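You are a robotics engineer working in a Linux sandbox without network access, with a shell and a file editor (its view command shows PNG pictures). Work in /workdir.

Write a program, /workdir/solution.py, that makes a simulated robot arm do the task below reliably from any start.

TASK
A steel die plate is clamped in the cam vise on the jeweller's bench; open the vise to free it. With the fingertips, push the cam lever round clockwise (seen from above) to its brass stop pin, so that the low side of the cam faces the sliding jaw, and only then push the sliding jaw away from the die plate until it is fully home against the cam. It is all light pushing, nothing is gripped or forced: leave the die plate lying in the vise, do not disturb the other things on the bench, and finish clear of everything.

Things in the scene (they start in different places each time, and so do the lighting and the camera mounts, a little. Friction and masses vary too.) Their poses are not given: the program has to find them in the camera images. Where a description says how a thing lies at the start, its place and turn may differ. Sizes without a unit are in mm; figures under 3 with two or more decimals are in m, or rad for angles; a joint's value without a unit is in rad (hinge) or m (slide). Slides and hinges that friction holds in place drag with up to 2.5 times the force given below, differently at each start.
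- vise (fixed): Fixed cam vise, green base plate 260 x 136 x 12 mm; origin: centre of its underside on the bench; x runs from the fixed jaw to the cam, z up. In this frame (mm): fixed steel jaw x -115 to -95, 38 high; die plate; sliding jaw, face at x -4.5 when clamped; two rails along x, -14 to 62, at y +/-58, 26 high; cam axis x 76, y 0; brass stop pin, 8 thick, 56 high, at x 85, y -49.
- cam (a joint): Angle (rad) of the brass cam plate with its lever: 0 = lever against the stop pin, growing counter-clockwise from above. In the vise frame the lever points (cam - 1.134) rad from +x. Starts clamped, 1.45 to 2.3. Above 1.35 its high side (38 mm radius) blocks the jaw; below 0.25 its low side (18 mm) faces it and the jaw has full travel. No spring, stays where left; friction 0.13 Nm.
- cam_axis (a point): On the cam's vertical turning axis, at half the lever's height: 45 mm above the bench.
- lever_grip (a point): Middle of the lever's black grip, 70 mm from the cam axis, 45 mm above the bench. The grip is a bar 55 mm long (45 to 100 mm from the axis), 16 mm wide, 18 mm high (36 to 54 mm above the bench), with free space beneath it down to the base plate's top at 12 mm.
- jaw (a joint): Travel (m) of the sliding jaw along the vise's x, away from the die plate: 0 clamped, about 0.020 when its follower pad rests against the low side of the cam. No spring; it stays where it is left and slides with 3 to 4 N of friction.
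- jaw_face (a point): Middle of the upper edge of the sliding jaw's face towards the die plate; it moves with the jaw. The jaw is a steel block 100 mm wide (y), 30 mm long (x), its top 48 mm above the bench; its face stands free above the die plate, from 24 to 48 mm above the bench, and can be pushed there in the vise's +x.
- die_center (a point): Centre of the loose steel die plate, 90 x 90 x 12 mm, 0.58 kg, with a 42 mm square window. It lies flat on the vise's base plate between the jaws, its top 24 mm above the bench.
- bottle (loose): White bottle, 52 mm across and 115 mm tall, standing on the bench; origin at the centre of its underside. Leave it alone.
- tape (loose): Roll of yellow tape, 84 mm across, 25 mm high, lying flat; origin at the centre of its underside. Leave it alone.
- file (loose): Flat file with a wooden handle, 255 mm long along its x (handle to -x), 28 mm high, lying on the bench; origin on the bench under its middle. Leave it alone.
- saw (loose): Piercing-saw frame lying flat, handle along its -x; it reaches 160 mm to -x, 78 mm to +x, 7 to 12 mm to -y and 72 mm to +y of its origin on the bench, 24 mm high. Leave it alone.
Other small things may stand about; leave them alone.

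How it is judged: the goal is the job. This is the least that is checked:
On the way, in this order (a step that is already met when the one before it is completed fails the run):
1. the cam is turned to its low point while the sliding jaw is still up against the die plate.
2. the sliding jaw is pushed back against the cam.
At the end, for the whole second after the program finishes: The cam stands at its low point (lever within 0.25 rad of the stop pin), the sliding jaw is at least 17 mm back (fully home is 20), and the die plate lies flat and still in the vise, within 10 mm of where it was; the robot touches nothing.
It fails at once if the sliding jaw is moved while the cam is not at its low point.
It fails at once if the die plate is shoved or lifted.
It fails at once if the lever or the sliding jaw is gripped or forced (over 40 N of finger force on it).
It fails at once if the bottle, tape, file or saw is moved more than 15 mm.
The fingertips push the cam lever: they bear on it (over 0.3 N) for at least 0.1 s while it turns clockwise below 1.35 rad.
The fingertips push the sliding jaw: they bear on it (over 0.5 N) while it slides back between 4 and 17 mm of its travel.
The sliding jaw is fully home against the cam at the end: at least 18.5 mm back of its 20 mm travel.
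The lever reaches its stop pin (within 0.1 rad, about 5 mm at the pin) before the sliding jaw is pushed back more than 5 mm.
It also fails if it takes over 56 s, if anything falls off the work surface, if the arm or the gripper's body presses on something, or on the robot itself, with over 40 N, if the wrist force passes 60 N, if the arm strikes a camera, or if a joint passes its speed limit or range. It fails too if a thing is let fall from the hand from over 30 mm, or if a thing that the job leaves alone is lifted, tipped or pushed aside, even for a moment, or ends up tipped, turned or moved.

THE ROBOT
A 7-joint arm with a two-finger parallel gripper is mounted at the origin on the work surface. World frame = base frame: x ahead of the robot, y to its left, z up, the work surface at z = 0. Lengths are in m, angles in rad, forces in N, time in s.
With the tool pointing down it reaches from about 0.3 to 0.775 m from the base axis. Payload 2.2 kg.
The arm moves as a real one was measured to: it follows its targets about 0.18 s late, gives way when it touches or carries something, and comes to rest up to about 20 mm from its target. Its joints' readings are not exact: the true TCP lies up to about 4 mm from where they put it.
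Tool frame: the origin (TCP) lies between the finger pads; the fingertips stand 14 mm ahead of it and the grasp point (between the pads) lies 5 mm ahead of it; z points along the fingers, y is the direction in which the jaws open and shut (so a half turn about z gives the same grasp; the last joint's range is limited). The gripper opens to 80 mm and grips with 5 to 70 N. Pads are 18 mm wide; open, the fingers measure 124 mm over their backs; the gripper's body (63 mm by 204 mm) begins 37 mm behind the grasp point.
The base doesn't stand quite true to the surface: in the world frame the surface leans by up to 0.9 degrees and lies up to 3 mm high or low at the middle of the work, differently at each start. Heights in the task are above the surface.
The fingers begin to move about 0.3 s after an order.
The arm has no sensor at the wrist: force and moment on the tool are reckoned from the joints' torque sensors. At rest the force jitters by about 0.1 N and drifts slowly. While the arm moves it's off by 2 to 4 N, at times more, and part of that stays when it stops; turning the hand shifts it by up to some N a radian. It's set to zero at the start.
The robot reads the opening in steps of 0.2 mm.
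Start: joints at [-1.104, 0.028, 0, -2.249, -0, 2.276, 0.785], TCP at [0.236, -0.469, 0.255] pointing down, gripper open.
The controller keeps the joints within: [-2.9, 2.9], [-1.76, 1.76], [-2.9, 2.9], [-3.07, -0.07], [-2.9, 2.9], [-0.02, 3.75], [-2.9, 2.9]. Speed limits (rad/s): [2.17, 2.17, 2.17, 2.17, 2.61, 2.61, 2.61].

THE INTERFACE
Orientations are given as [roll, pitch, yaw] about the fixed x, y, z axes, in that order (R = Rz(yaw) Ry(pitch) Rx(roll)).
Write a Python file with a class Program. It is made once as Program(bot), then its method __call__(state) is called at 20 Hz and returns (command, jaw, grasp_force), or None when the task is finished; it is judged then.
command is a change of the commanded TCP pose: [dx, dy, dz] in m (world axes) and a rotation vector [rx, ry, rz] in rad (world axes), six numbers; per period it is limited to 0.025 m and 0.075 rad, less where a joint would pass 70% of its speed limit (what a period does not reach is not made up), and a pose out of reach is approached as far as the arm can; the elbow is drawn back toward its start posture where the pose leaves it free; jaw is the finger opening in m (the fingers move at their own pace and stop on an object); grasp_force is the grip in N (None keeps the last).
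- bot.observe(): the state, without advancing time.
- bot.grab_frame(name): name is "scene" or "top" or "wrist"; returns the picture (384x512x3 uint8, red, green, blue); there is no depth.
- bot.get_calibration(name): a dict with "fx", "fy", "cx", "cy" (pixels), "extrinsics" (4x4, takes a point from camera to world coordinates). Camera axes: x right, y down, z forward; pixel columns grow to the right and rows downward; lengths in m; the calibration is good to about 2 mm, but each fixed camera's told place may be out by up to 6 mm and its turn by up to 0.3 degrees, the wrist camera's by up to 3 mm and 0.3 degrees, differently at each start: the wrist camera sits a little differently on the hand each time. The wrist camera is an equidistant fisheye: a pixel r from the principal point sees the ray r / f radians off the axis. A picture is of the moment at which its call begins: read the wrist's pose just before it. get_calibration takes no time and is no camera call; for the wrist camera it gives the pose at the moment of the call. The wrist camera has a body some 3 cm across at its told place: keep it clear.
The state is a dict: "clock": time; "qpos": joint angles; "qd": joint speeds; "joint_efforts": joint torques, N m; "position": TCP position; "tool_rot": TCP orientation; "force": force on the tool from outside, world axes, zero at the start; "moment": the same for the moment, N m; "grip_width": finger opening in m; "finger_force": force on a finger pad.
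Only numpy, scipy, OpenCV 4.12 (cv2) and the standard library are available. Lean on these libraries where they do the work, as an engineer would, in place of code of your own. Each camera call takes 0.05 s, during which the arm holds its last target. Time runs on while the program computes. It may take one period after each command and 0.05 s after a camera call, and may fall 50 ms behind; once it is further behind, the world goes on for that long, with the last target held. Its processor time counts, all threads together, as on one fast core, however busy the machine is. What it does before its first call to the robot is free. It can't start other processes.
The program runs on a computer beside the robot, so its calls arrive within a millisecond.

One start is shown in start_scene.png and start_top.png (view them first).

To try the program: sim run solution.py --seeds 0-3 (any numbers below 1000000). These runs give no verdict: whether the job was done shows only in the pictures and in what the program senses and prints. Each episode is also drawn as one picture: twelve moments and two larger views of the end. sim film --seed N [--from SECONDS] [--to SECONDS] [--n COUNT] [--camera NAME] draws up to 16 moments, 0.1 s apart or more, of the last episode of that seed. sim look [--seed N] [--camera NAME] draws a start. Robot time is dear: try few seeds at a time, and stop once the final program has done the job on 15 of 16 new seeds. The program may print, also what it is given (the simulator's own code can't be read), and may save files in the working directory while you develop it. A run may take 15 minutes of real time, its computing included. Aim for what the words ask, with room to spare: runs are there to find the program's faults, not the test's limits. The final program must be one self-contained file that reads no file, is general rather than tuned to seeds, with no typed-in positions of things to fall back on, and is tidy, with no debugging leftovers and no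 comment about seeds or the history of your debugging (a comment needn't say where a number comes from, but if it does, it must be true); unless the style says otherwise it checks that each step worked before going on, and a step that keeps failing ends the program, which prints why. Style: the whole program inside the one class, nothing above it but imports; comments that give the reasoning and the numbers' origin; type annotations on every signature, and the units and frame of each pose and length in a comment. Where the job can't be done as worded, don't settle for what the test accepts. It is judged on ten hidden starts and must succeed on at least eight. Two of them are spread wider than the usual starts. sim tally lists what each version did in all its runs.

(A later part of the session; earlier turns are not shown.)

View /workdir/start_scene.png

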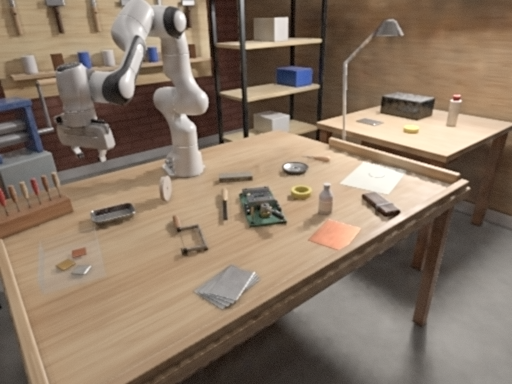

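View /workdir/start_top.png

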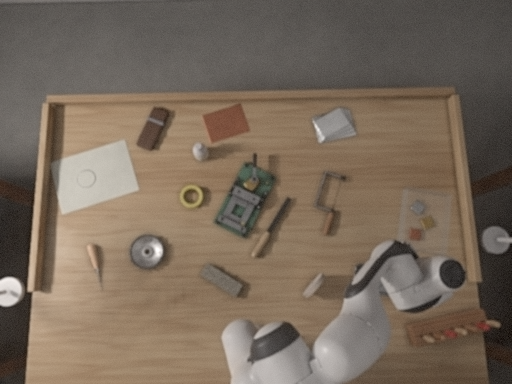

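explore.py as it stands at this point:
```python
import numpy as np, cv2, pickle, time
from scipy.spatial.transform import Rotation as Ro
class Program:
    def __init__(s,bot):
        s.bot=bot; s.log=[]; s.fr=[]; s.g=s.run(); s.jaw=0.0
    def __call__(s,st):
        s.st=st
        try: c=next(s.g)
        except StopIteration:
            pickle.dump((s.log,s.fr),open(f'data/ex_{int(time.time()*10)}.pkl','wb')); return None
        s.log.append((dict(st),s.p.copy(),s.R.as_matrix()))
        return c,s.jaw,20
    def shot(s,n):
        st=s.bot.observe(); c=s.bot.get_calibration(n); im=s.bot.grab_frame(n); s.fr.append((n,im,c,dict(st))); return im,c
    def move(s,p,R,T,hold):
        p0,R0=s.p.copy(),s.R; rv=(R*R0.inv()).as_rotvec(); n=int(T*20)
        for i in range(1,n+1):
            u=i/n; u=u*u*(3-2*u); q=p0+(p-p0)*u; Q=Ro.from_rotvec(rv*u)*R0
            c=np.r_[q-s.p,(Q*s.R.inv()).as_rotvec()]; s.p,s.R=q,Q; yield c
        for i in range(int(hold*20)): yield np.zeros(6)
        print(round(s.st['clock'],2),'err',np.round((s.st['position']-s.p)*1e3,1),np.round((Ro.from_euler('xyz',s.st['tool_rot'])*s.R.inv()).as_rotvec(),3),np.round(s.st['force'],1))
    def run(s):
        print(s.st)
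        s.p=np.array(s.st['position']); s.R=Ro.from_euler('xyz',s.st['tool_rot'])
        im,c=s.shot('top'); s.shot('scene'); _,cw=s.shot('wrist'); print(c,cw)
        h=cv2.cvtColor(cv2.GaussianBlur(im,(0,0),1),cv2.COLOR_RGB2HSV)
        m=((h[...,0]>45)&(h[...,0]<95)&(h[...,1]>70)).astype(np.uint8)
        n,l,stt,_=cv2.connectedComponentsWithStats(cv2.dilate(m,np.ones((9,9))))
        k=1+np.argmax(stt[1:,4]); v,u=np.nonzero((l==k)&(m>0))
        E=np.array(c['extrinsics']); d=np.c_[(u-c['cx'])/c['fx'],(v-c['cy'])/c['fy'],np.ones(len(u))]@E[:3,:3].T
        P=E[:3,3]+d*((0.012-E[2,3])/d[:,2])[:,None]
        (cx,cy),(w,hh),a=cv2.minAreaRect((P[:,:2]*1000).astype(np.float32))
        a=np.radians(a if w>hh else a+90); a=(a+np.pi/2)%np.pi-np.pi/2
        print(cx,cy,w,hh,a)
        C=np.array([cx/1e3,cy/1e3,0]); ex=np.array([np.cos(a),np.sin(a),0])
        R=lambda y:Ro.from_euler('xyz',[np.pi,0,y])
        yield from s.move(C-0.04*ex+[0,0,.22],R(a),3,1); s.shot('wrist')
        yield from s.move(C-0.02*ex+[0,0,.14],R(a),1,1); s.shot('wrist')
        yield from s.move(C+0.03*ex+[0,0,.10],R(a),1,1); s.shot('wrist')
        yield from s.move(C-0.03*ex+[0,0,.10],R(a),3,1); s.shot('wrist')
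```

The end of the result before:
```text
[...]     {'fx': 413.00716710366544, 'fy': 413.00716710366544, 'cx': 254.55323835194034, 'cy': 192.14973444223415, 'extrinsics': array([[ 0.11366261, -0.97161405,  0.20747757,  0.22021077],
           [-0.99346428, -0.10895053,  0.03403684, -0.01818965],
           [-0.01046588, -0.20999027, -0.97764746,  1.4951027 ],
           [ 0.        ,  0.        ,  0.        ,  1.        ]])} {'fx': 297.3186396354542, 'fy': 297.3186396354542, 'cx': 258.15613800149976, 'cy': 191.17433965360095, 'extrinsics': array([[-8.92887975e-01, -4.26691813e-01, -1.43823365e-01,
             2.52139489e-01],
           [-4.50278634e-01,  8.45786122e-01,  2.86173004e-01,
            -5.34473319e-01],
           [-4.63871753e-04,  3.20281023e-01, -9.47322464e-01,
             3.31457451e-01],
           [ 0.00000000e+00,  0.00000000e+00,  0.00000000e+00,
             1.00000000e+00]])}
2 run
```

```bash
cd /workdir; python3 -c "
import cv2,numpy as np
out=[]
for i in range(1,9):
  im=cv2.imread(f'pics/look_{i}.png'); f=cv2.GaussianBlur(im,(0,0),1).astype(float)
  g=(f[...,1]-np.maximum(f[...,2],f[...,0]))/(f.sum(2)/3+10)
  g2=(f[...,1]-f[...,2])/(f[...,1]+f[...,2]+10)
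  print(np.percentile(g2,[50,90,99,99.5,99.8,99.95]))
  out.append(np.clip(128+g2*800,0,255).astype(np.uint8))
cv2.imwrite('m.png',np.vstack([np.hstack(out[:3]),np.hstack(out[3:6])]))"
```

View /workdir/m.png

```text
[-0.08510638 -0.01428571  0.          0.02283105  0.07272727  0.10160428]
[-0.09027778 -0.02352941 -0.0122449   0.00812553  0.06024096  0.09976832]
[-0.08056872 -0.01550388 -0.00634438  0.00775194  0.06382979  0.1038961 ]
[-0.07865169 -0.01652893 -0.01204819  0.01149425  0.06168775  0.1       ]
[-0.07189542 -0.02222222 -0.00478793  0.0146292   0.07027027  0.10728026]
[-0.08888889 -0.02439024 -0.01190476 -0.00591716  0.01770705  0.04149344]
[-0.08554572 -0.01976285  0.          0.01435167  0.0708321   0.0952381 ]
[-0.09459459 -0.01587302 -0.00309733  0.01449275  0.06645839  0.09871266]
```

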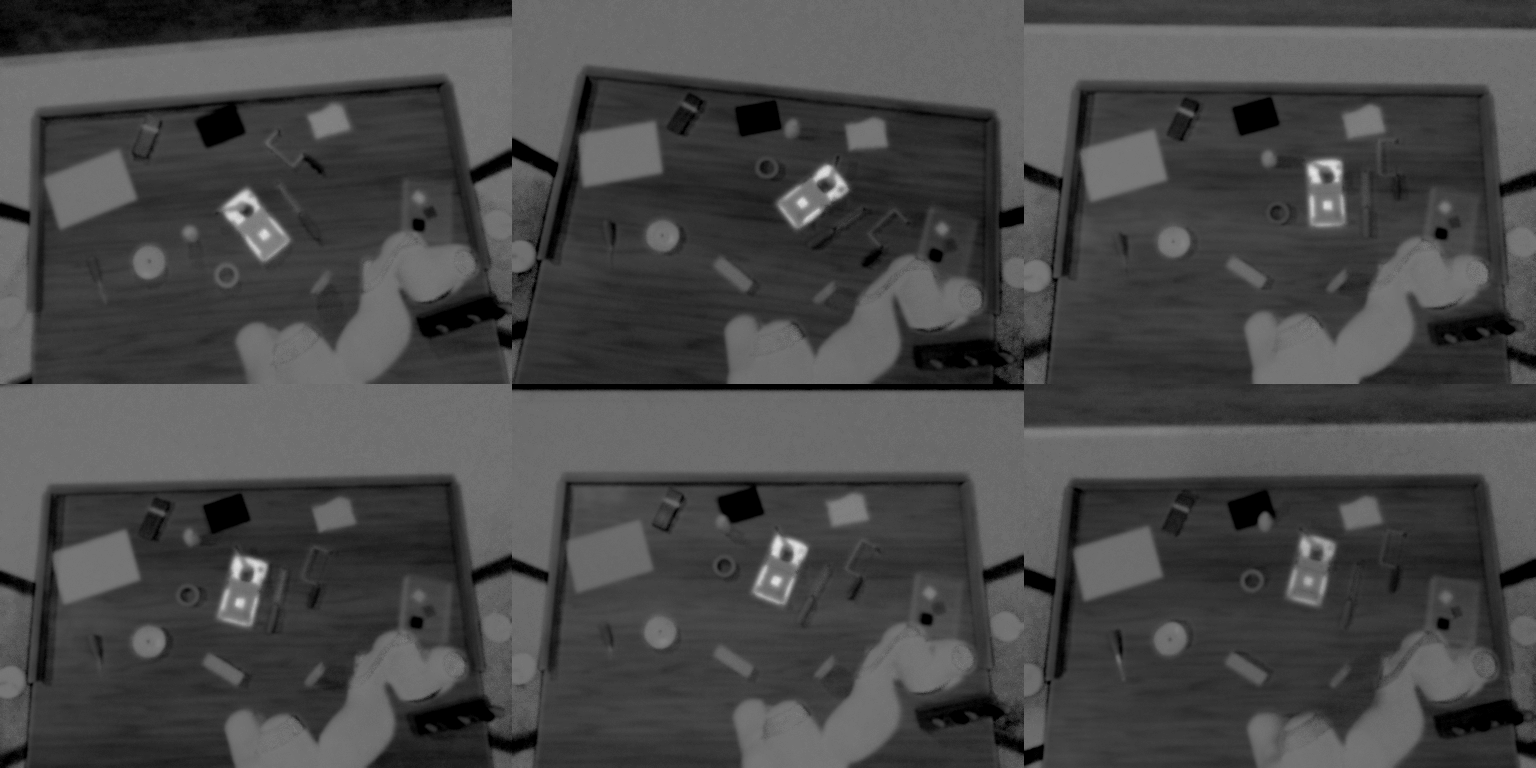

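```bash
cd /workdir; python3 - <<'E'
s=open('explore.py').read()
a=s.index("        h=cv2.cvtColor"); b=s.index("        R=lambda")
s=s[:a]+'''        f=cv2.GaussianBlur(im,(0,0),1).astype(np.float32); g=(f[...,1]-f[...,0])/(f[...,1]+f[...,0]+10)
        E=np.array(c['extrinsics']); r=0.005
        X,Y=np.meshgrid(np.arange(.15,.95,r),np.arange(-.55,.55,r)); P=(np.dstack([X,Y,X*0+.012])-E[:3,3])@E[:3,:3]
        G=cv2.remap(g,(P[...,0]/P[...,2]*c['fx']+c['cx']).astype(np.float32),(P[...,1]/P[...,2]*c['fy']+c['cy']).astype(np.float32),1)
        u,v=np.meshgrid(np.arange(-32,33)*5.,np.arange(-32,33)*5.); best=(-9,)
        for a in np.radians(np.arange(0,360,5)):
            x=u*np.cos(a)+v*np.sin(a); y=-u*np.sin(a)+v*np.cos(a)
            T=((abs(x)<130)&(abs(y)<68))*1.0
            T[(x>-115)&(x<30)&(abs(y)<48)]=.4; T[(abs(x+50)<21)&(abs(y)<21)]=1; T[np.hypot(x-70,y)<28]=.1
            _,m,_,l=cv2.minMaxLoc(cv2.matchTemplate(G,T.astype(np.float32),cv2.TM_CCOEFF_NORMED))
            best=max(best,(m,a,X[l[1]+32,l[0]+32],Y[l[1]+32,l[0]+32]))
        print(best); a=(best[1]+np.pi)%(2*np.pi)-np.pi
        C=np.array([best[2],best[3],0]); ex=np.array([np.cos(a),np.sin(a),0])
'''+s[b:]
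s=s.replace("; print(c,cw)","").replace("        print(s.st)\n","")
open('explore.py','w').write(s)
E
sim run explore.py --seeds 1-2; ls data
```

```text
seed 1: ran (13.65 s)
  peaks (forces smoothed over 0.04 s; joint_speed as a share of its limit): {'wrist_N': 0.56, 'joint_speed': 0.22}
  printed:
    (0.8454108834266663, np.float64(0.6108652381980153), np.float64(0.42500000000000027), np.float64(0.010000000000000453))
    4.15 err [-7.4  0.7 -0.9] [ 0.005  0.    -0.017] [ 0.2  9.7 -0.5]
    6.2 err [-6.6 -0.9 -0.7] [0.012 0.002 0.011] [-0.2  9.9  2.4]
    8.25 err [-6.8 -1.3 -0. ] [0.01  0.005 0.011] [-0.6  8.6  1.8]
    12.3 err [ 3.3  3.3 -6.4] [-0.002  0.013 -0.013] [ 4.   9.2 -0.1]
seed 2: ran (13.65 s)
  peaks (forces smoothed over 0.04 s; joint_speed as a share of its limit): {'wrist_N': 0.55, 'joint_speed': 0.15}
  printed:
    (0.8445563912391663, np.float64(5.497787143782138), np.float64(0.5400000000000004), np.float64(-0.13499999999999968))
    4.15 err [-7.   1.1 -1.9] [ 0.005 -0.002  0.011] [ 1.5 -1.6  1.3]
    6.2 err [-6.6  1.1 -2.1] [0.005 0.004 0.008] [-0.9  0.5  1.7]
    8.25 err [-6.7  2.1 -1.1] [-0.002  0.006 -0.017] [-2.1  1.4  0.4]
    12.3 err [ 3.2 -2.9 -7.1] [-0.004  0.012  0.022] [ 1.9 -2.7 -0.5]
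seed 1 drawn, picture: /workdir/pics/film_4_1.png
seed 2 drawn, picture: /workdir/pics/film_4_2.png
2 run
ex_17992209445.pkl
ex_17992209448.pkl
```

```bash
cd /workdir; python3 -c "
import cv2,numpy as np,pickle,glob
for k,f in enumerate(sorted(glob.glob('data/ex*'))):
  log,fr=pickle.load(open(f,'rb'))
  ims=[cv2.resize(x[1][...,::-1],None,fx=1.8,fy=1.8,interpolation=cv2.INTER_CUBIC) for x in fr[3:]]
  cv2.imwrite(f'm{k}.png',np.vstack([np.hstack(ims[:2]),np.hstack(ims[2:])]))
  if k==0:
    for st,p,R in log[::3]: print(round(st['clock'],2),np.round(p*1e3,1),np.round((st['position']-p)*1e3,1),np.round(st['force'],1),round(st['grip_width'],4))
"
```

View /workdir/m0.png

View /workdir/m1.png

View /workdir/pics/film_4_1.png

```text
0.0 [ 235.8 -467.2  253.1] [-0.1 -0.4  0. ] [0. 0. 0.] 0.0806
0.3 [ 237.6 -461.8  252.7] [-2.  -5.8  0.4] [-0. -0.  0.] 0.0806
0.45 [ 241.5 -450.5  251.9] [ -5.6 -16.1   0.4] [-0.5 -0.2  0.7] 0.0806
0.6 [ 247.2 -433.9  250.7] [ -7.7 -27.2  -1.8] [-0.3 -1.7  0.2] 0.0697
0.75 [ 254.5 -412.8  249.1] [ -8.1 -36.9  -4.2] [-1.1 -0.8 -1.3] 0.0549
0.9 [ 263.1 -387.8  247.3] [ -8.6 -44.1  -4.5] [0.1 0.9 0.2] 0.04
1.05 [ 272.8 -359.7  245.3] [ -9.5 -49.5  -3.4] [ 0.5 -0.5  0.9] 0.0247
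1.2 [ 283.4 -329.   243. ] [-10.5 -53.4  -2.4] [1.7 1.4 1.1] 0.0098
1.35 [ 294.5 -296.6  240.7] [-11.3 -56.   -1.8] [1.6 0.6 1.3] 0.0007
1.5 [ 306.1 -263.   238.2] [-11.4 -57.2  -1.6] [1.9 1.4 1. ] 0.0005
1.65 [ 317.8 -228.9  235.7] [-11.5 -57.1  -1.3] [2.4 2.8 0.4] 0.0005
1.8 [ 329.5 -195.1  233.3] [-11.5 -56.   -1. ] [ 1.   3.7 -0.9] 0.0005
1.95 [ 340.8 -162.1  230.9] [-11.4 -53.8  -0.7] [2.9 4.1 0.9] 0.0005
2.1 [ 351.6 -130.8  228.6] [-11.3 -50.9  -0.6] [ 2.3  4.8 -1.4] 0.0005
2.25 [ 361.6 -101.8  226.5] [-11.  -47.1  -0.5] [ 3.1  6.8 -0.3] 0.0005
2.4 [370.6 -75.6 224.6] [-10.3 -42.6  -0.6] [ 2.6  7.8 -1. ] 0.0005
2.55 [378.4 -53.2 222.9] [ -9.9 -37.3   0.2] [ 1.2  7.5 -0.6] 0.0005
2.7 [384.6 -35.  221.6] [ -9.9 -31.1   1.7] [ 1.   8.1 -0.7] 0.0005
2.85 [389.2 -21.9 220.7] [-10.2 -24.    2.8] [ 0.7  8.4 -0.4] 0.0005
3.0 [391.7 -14.4 220.1] [-10.1 -15.8   2.2] [-0.2  7.8 -0.2] 0.0005
3.15 [392.2 -12.9 220. ] [-9.  -6.7  0.3] [0.7 9.4 0.3] 0.0005
3.3 [392.2 -12.9 220. ] [-8.1 -1.1 -1. ] [0.5 8.4 0.4] 0.0005
3.45 [392.2 -12.9 220. ] [-7.7  0.2 -1.2] [0.  8.7 0.6] 0.0005
3.6 [392.2 -12.9 220. ] [-7.5  0.1 -1.1] [0.5 9.  0.3] 0.0005
3.75 [392.2 -12.9 220. ] [-7.5  0.4 -1. ] [ 0.5  9.1 -0.2] 0.0005
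3.9 [392.2 -12.9 220. ] [-7.4  0.7 -0.9] [ 0.1  9.4 -0.3] 0.0005
4.05 [392.2 -12.9 220. ] [-7.4  0.7 -0.9] [ 0.1  9.5 -0.3] 0.0005
4.25 [392.7 -12.6 217.8] [-7.9  0.3  1.4] [ 0.1  9.6 -0.6] 0.0005
4.4 [394.8 -11.2 207.5] [-9.7 -1.2 11.3] [-0.4  9.8 -0.4] 0.0005
4.55 [398.   -8.9 191.8] [-10.9  -2.9  23.4] [-0.5 10.   0.3] 0.0005
4.7 [401.7  -6.3 174. ] [-10.9  -4.   30.8] [-0.7  9.6  1.3] 0.0005
4.85 [405.1  -3.9 157.3] [-10.5  -4.6  31. ] [1.2 9.1 3. ] 0.0005
5.0 [407.6  -2.2 144.9] [-10.3  -4.3  24.5] [0.4 7.7 1.8] 0.0005
5.15 [408.6  -1.5 140. ] [-10.   -2.8  12.4] [1.5 9.8 2.8] 0.0005
5.3 [408.6  -1.5 140. ] [-9.1 -1.2  1.6] [ 1.  10.4  2.4] 0.0005
5.45 [408.6  -1.5 140. ] [-7.9 -0.9 -1.5] [0.7 9.8 3. ] 0.0005
5.6 [408.6  -1.5 140. ] [-6.9 -0.9 -0.9] [ 0.  10.1  2.6] 0.0005
5.75 [408.6  -1.5 140. ] [-6.6 -0.9 -0.7] [-0.  10.   2.5] 0.0005
5.9 [408.6  -1.5 140. ] [-6.6 -0.9 -0.7] [-0.1  9.9  2.4] 0.0005
6.05 [408.6  -1.5 140. ] [-6.6 -0.9 -0.7] [-0.1  9.9  2.4] 0.0005
6.2 [408.9  -1.3 139.7] [-6.8 -1.1 -0.4] [-0.2  9.9  2.4] 0.0005
6.4 [412.9   1.5 135.8] [-10.8  -3.8   3.5] [-0.3  9.8  2.4] 0.0005
6.55 [420.2   6.6 128.7] [-17.2  -7.9  10.4] [0.1 9.7 2.4] 0.0005
6.7 [429.1  12.9 120. ] [-21.9 -10.4  16.3] [-0.3  9.2  3. ] 0.0005
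6.85 [438.   19.1 111.3] [-23.6 -10.7  18.3] [ 0.3 10.2  1.9] 0.0005
7.0 [445.3  24.2 104.2] [-22.1  -9.2  16.3] [2.6 9.6 2.3] 0.0005
7.15 [449.3  27.  100.3] [-17.5  -6.1  11. ] [0.9 8.4 1.4] 0.0005
7.3 [449.6  27.2 100. ] [-11.2  -2.1   4. ] [-0.1  8.2  0.9] 0.0005
7.45 [449.6  27.2 100. ] [-7.9 -0.6  0.3] [-0.8  8.2  1.5] 0.0005
7.6 [449.6  27.2 100. ] [-7.  -0.9 -0.1] [-1.   8.5  1.7] 0.0005
7.75 [449.6  27.2 100. ] [-6.7 -1.2  0. ] [-0.6  8.5  1.6] 0.0005
7.9 [449.6  27.2 100. ] [-6.7 -1.2  0. ] [-0.7  8.5  1.7] 0.0005
8.05 [449.6  27.2 100. ] [-6.7 -1.2  0. ] [-0.6  8.5  1.8] 0.0005
8.2 [449.6  27.2 100. ] [-6.8 -1.3 -0. ] [-0.5  8.6  1.8] 0.0005
8.4 [449.2  27.  100. ] [-6.4 -1.1 -0. ] [-0.5  8.5  2. ] 0.0005
8.55 [448.2  26.2 100. ] [-5.4 -0.5 -0. ] [-0.6  8.6  2. ] 0.0005
8.7 [446.6  25.1 100. ] [-3.8  0.2 -0.1] [-0.6  8.7  1.9] 0.0005
8.85 [444.5  23.6 100. ] [-1.6  0.9 -0.1] [-0.5  9.3  2. ] 0.0005
9.0 [441.9  21.8 100. ] [ 1.   1.6 -0.1] [-0.5  9.6  1.6] 0.0005
9.15 [439.   19.8 100. ] [ 4.   2.2 -0.1] [0.1 9.1 1.8] 0.0005
9.3 [435.7  17.5 100. ] [ 6.1  2.8 -0.8] [ 0.5 10.1  1.7] 0.0005
9.45 [432.3  15.1 100. ] [ 7.3  3.4 -2.3] [1.1 9.4 1.7] 0.0005
9.6 [428.7  12.6 100. ] [ 8.1  4.1 -4.1] [ 1.7 10.   2. ] 0.0005
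9.75 [425.  10. 100.] [ 9.   4.7 -5.9] [ 1.6 10.2  2.8] 0.0005
9.9 [421.3   7.4 100. ] [ 9.5  5.2 -7.2] [ 0.6 10.   1.5] 0.0005
10.05 [417.7   4.9 100. ] [ 9.7  5.6 -7.4] [1.3 9.4 1. ] 0.0005
10.2 [414.3   2.5 100. ] [ 9.5  5.8 -7.2] [2.4 9.3 0.9] 0.0005
10.35 [4.11e+02 2.00e-01 1.00e+02] [ 9.1  5.9 -7. ] [2.2 8.8 0.7] 0.0005
10.5 [408.1  -1.8 100. ] [ 8.6  5.9 -6.9] [3.  9.8 1.4] 0.0005
10.65 [405.5  -3.6 100. ] [ 8.   5.9 -6.8] [3.  9.8 0.5] 0.0005
10.8 [403.4  -5.1 100. ] [ 7.3  5.7 -6.8] [3.4 9.2 0.7] 0.0005
10.95 [401.8  -6.2 100. ] [ 6.5  5.2 -6.7] [3.6 9.7 0.2] 0.0005
11.1 [400.8  -7.  100. ] [ 5.5  4.5 -6.6] [ 3.8 10.2 -0.1] 0.0005
11.25 [400.4  -7.2 100. ] [ 4.4  3.8 -6.5] [ 3.6  9.5 -0.2] 0.0005
11.4 [400.4  -7.2 100. ] [ 3.6  3.4 -6.4] [ 3.9  9.4 -0. ] 0.0005
11.55 [400.4  -7.2 100. ] [ 3.3  3.3 -6.4] [ 4.1  9.3 -0.1] 0.0005
11.7 [400.4  -7.2 100. ] [ 3.3  3.3 -6.3] [ 4.   9.2 -0.1] 0.0005
11.85 [400.4  -7.2 100. ] [ 3.3  3.3 -6.4] [ 4.   9.2 -0.2] 0.0005
12.0 [400.4  -7.2 100. ] [ 3.3  3.3 -6.4] [ 4.1  9.1 -0.2] 0.0005
12.15 [400.4  -7.2 100. ] [ 3.3  3.3 -6.4] [ 4.   9.2 -0.2] 0.0005
```

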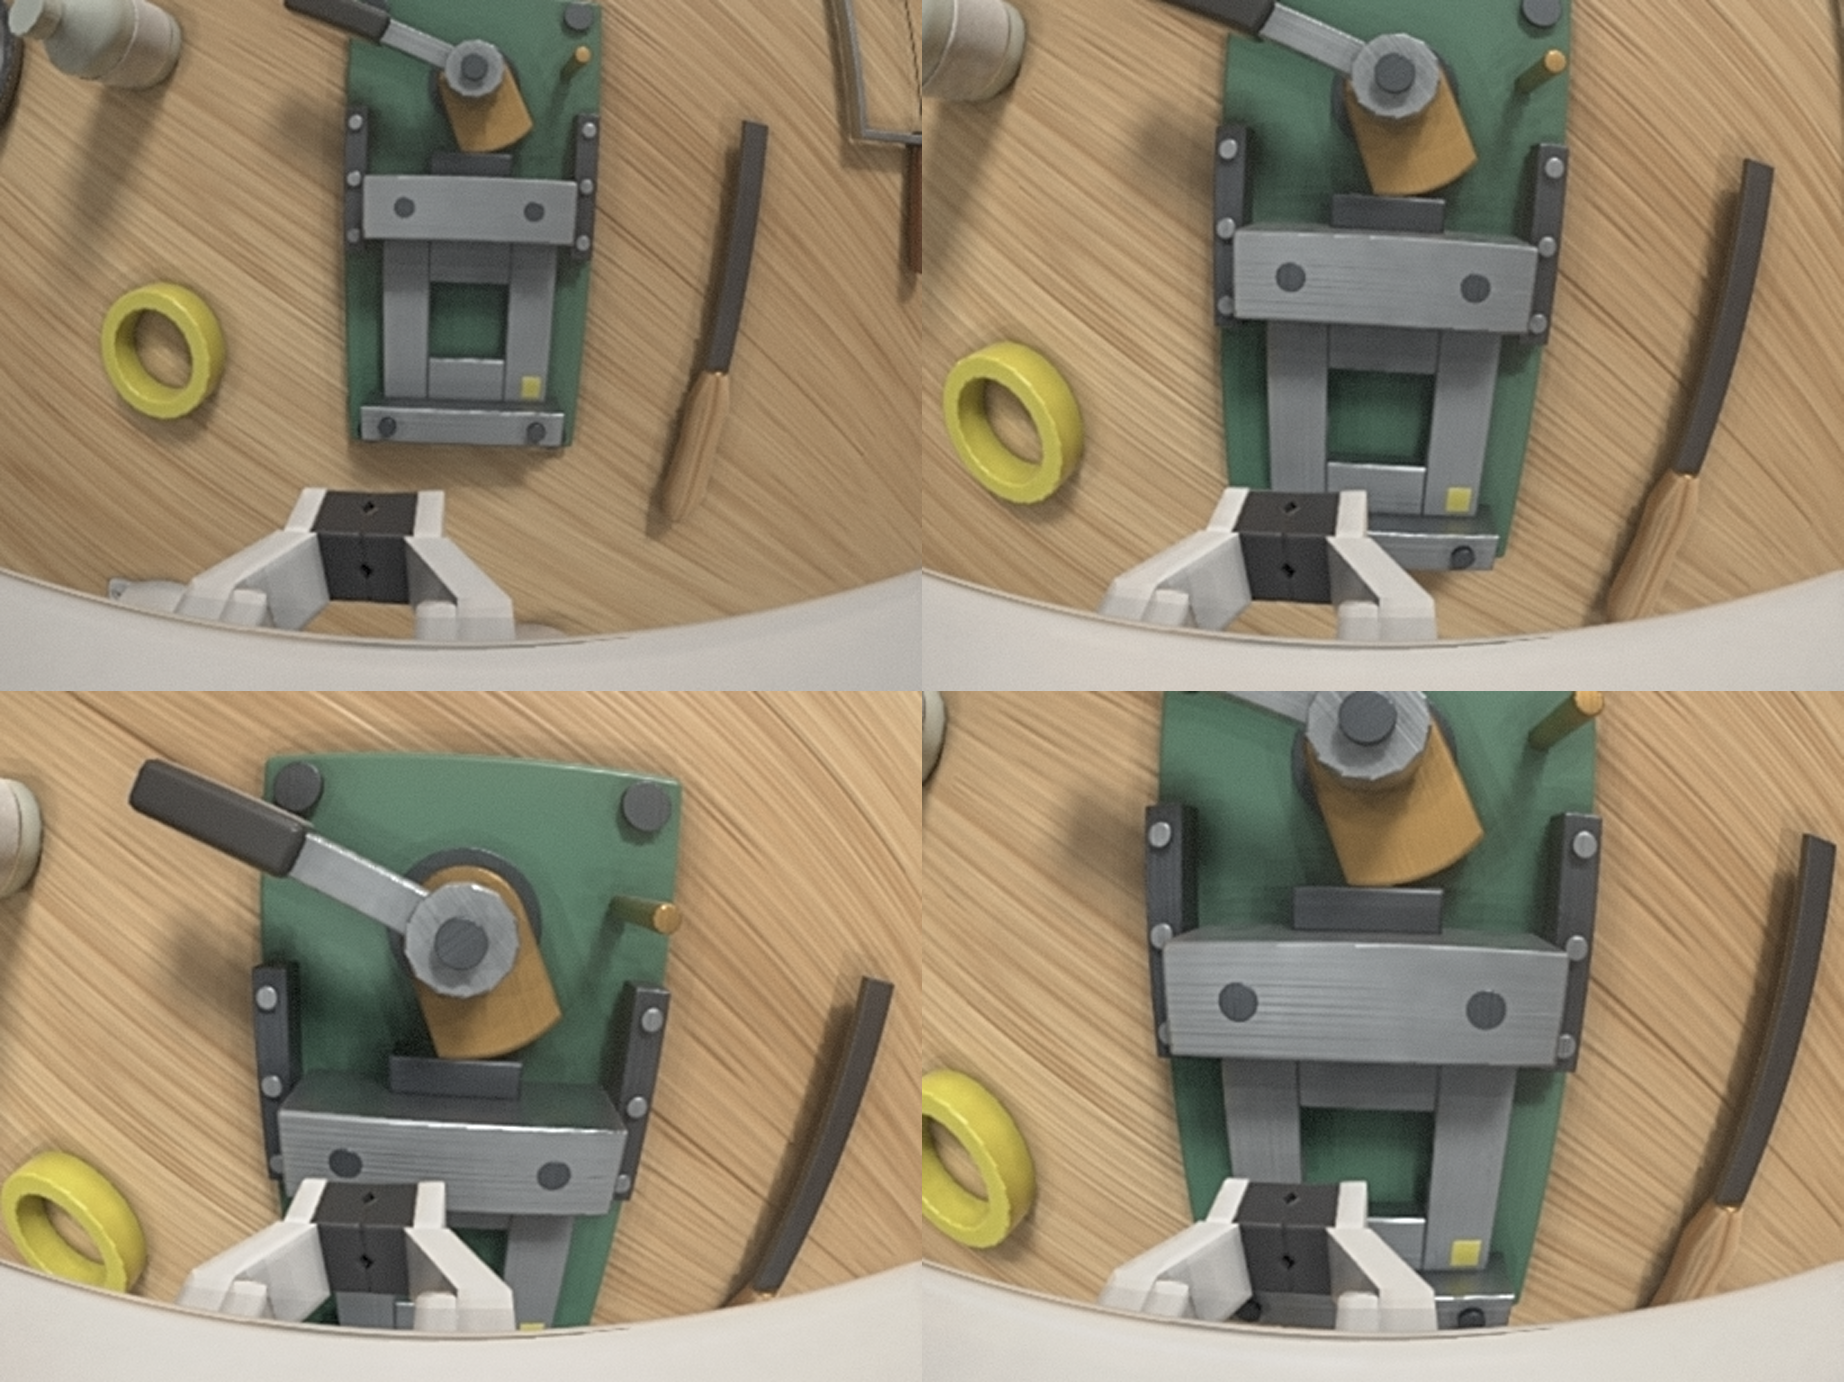

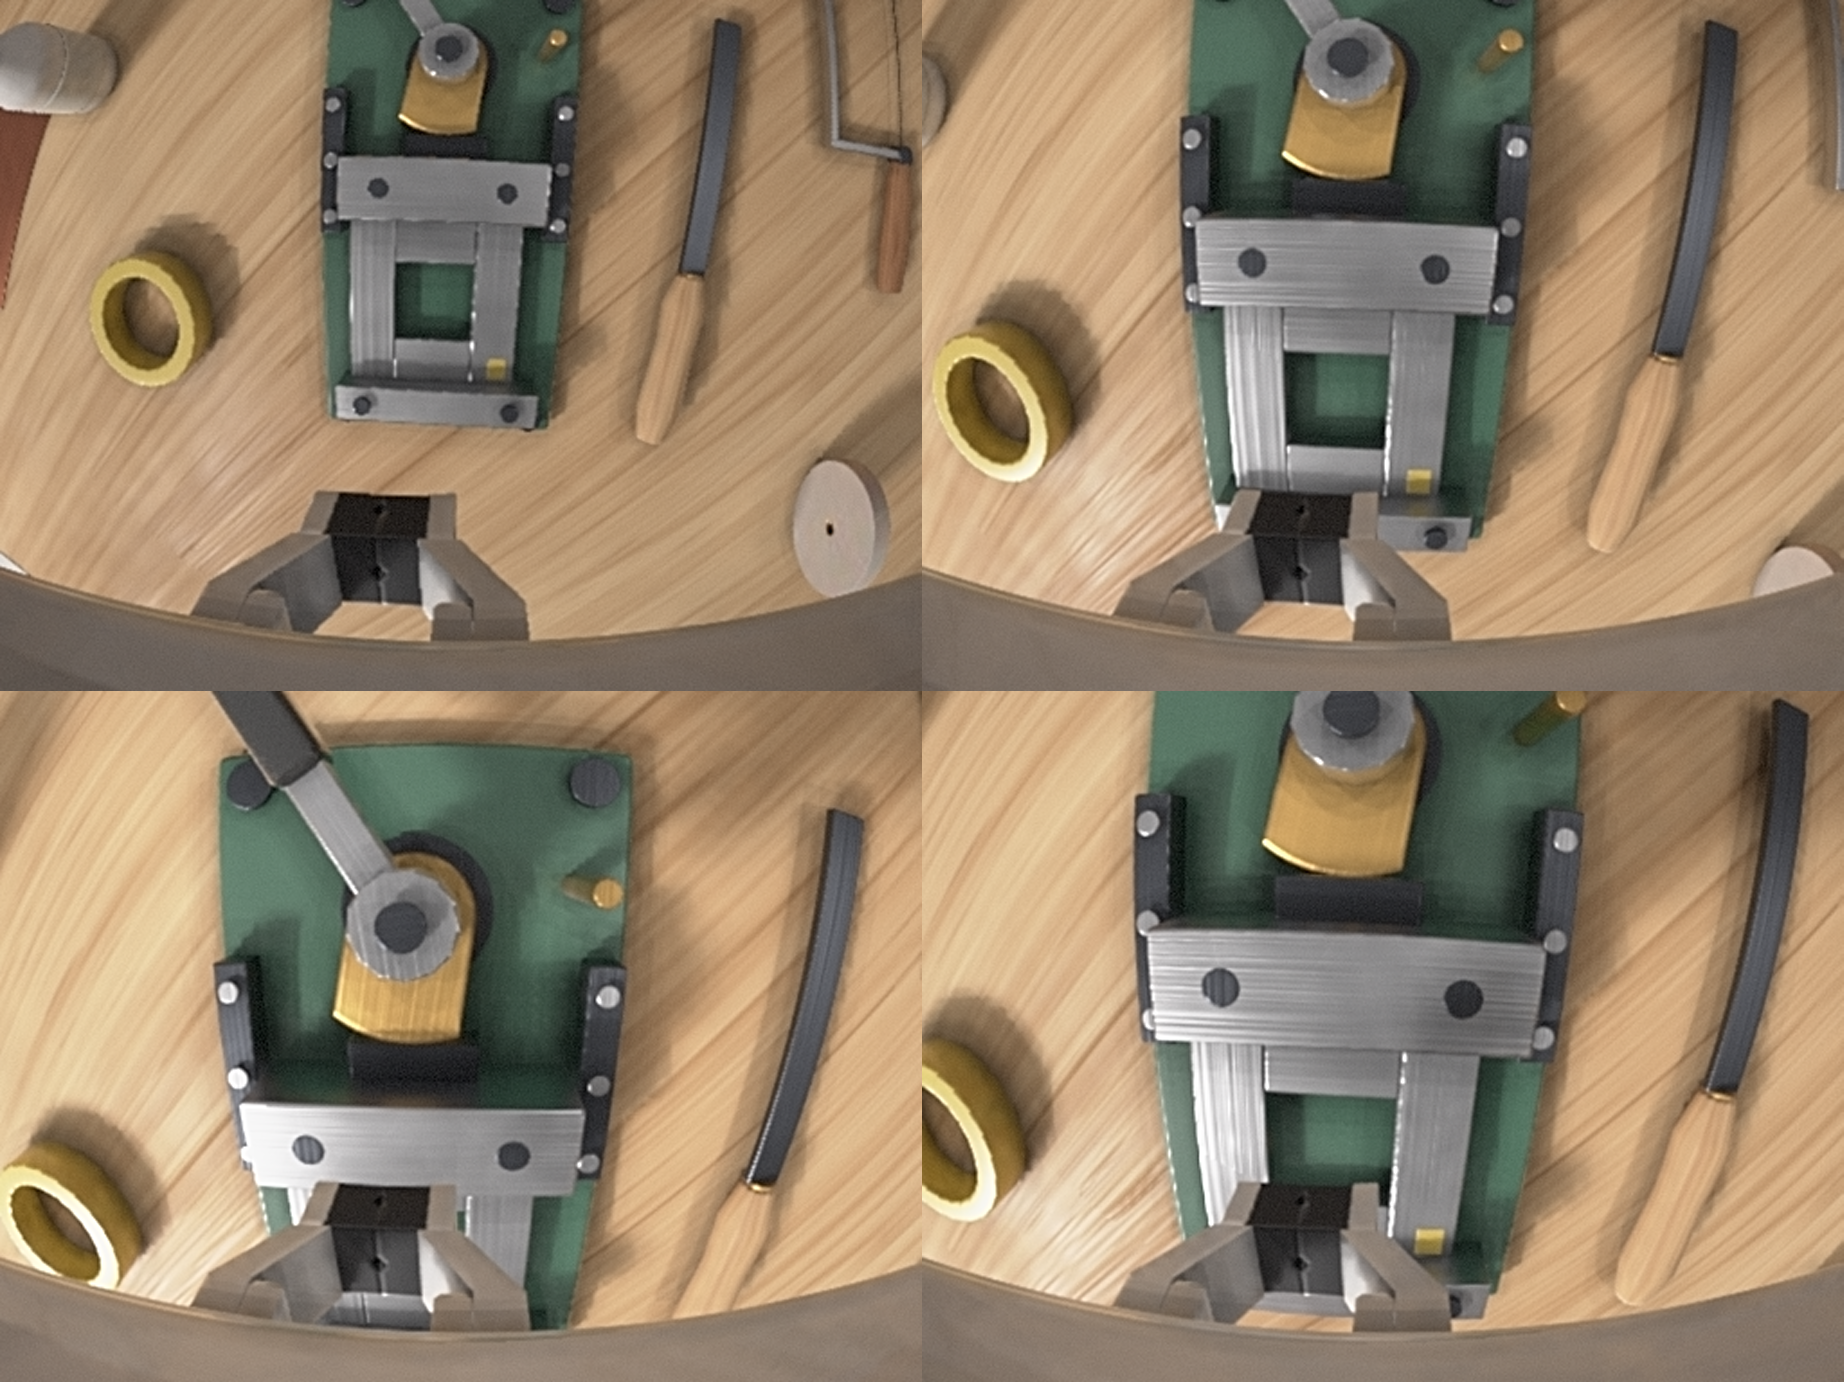

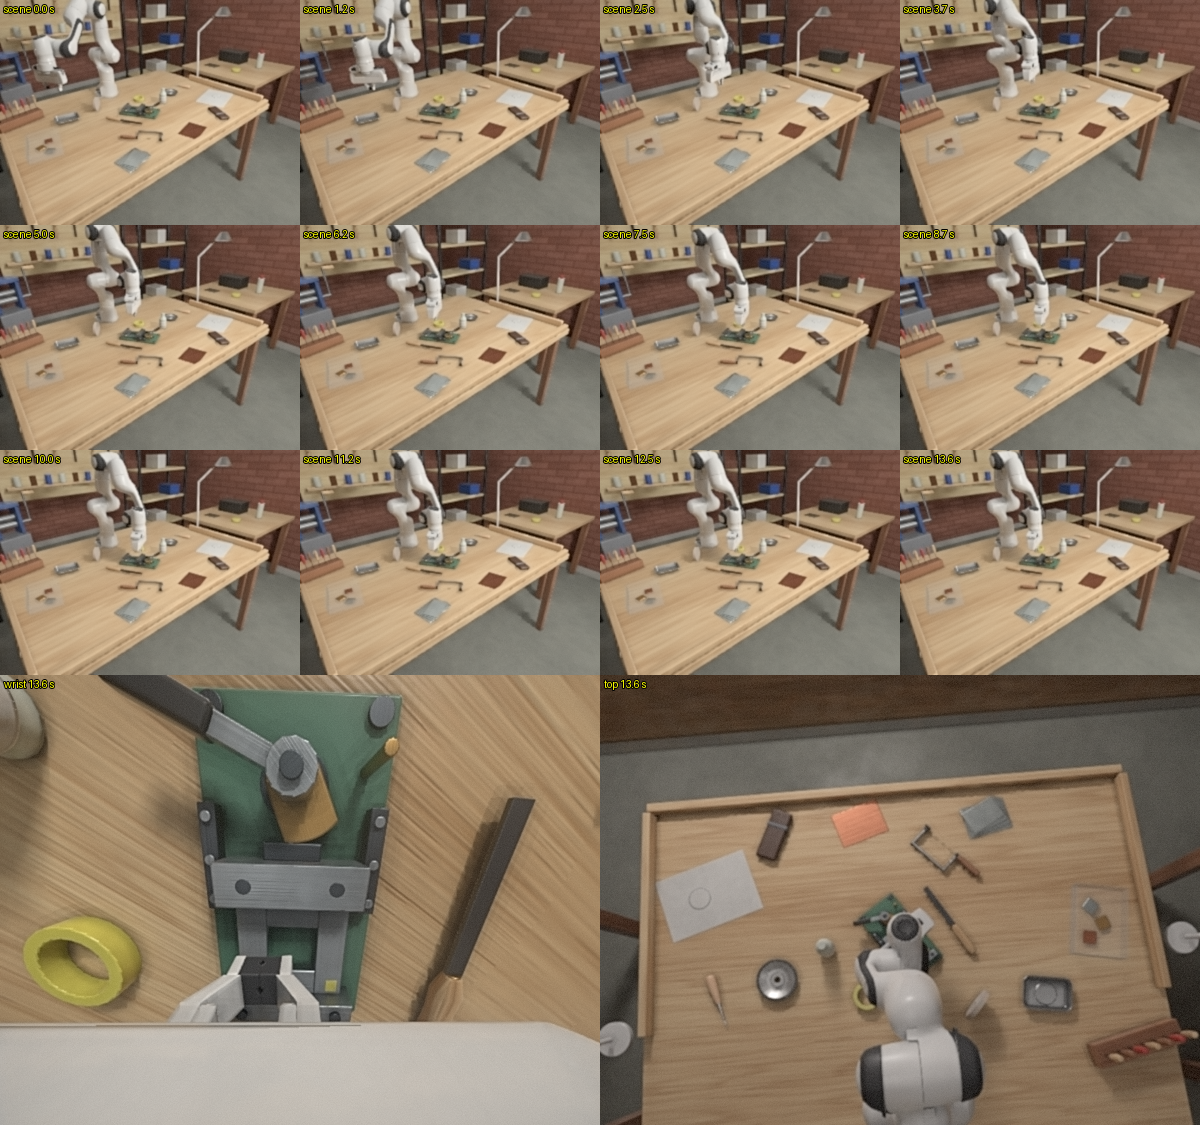

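```bash
cd /workdir; mkdir -p looks; for s in $(seq 10 45); do f=$(sim look --seed $s --camera top | awk '{print $2}'); cp $f looks/$s.png; done
cat > lay.py <<'E'
import cv2,numpy as np,glob
out=[]
for fn in sorted(glob.glob('looks/*.png')):
    im=cv2.imread(fn); f=cv2.GaussianBlur(im,(0,0),1).astype(np.float32); G=(f[...,1]-f[...,2])/(f[...,1]+f[...,2]+10)
    s=3.65;u,v=np.meshgrid(np.arange(-44,45)*s,-np.arange(-44,45)*s);best=(-9,)
    for a in np.radians(np.arange(0,360,3)):
        x=u*np.cos(a)+v*np.sin(a); y=-u*np.sin(a)+v*np.cos(a)
        T=((abs(x)<130)&(abs(y)<68))*1.0
        T[(x>-115)&(x<30)&(abs(y)<48)]=.4; T[(abs(x+50)<21)&(abs(y)<21)]=1; T[np.hypot(x-70,y)<28]=.1
        _,m,_,l=cv2.minMaxLoc(cv2.matchTemplate(G[60:330,120:400],T.astype(np.float32),cv2.TM_CCOEFF_NORMED)); best=max(best,(m,a,l[0]+164,l[1]+104))
    m,a,cx,cy=best; print(fn,round(m,2),round(np.degrees(a)-90),cx,cy)
    Y,X=np.meshgrid(np.arange(300,-300,-2.),np.arange(300,-200,-2.))
    o=cv2.remap(im,(cx+(X*np.cos(a)-Y*np.sin(a))/s).astype(np.float32),(cy-(X*np.sin(a)+Y*np.cos(a))/s).astype(np.float32),2)
    for y in(150,200): cv2.line(o,((300-y)//2,0),((300-y)//2,250),(255,0,0),1)
    cv2.putText(o,fn[6:8],(5,15),0,.5,(0,0,255)); out.append(o)
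cv2.imwrite('m.png',np.vstack([np.hstack(out[i:i+6]) for i in range(0,36,6)]))
E
python3 lay.py; python3 -c "
import pickle,glob
log,fr=pickle.load(open(sorted(glob.glob('data/ex*'))[0],'rb'))
print([round(s['finger_force'],1) for s,_,_ in log[::10]])"
```

View /workdir/m.png

```text
looks/10.png 0.81 -15 291 198
looks/11.png 0.79 -30 236 188
looks/12.png 0.84 -33 237 181
looks/13.png 0.83 0 236 218
looks/14.png 0.83 18 243 189
looks/15.png 0.84 -12 254 204
looks/16.png 0.84 -33 273 200
looks/17.png 0.82 9 288 221
looks/18.png 0.85 -15 236 205
looks/19.png 0.82 -18 237 186
looks/20.png 0.83 -3 231 227
looks/21.png 0.81 -36 250 186
looks/22.png 0.83 -12 277 198
looks/23.png 0.85 -12 243 224
looks/24.png 0.8 -12 278 191
looks/25.png 0.81 -24 284 222
looks/26.png 0.84 0 267 225
looks/27.png 0.84 3 304 198
looks/28.png 0.85 15 206 226
looks/29.png 0.84 -27 276 209
looks/30.png 0.86 -12 275 221
looks/31.png 0.84 9 274 232
looks/32.png 0.84 9 239 200
looks/33.png 0.84 -15 236 183
looks/34.png 0.8 3 246 213
looks/35.png 0.82 21 238 214
looks/36.png 0.84 -33 278 214
looks/37.png 0.86 12 228 214
looks/38.png 0.79 -6 274 199
looks/39.png 0.86 -27 275 209
looks/40.png 0.84 -27 247 206
looks/41.png 0.8 39 232 209
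looks/42.png 0.82 9 256 208
looks/43.png 0.85 -3 275 216
looks/44.png 0.87 24 298 229
looks/45.png 0.85 3 282 212
[0.0, 0.0, 0.0, 0.0, 0.0, 0.0, 0.0, 0.0, 0.0, 0.0, 0.0, 0.0, 0.0, 0.0, 0.0, 0.0, 0.0, 0.0, 0.0, 0.0, 0.0, 0.0, 0.0, 0.0]
```

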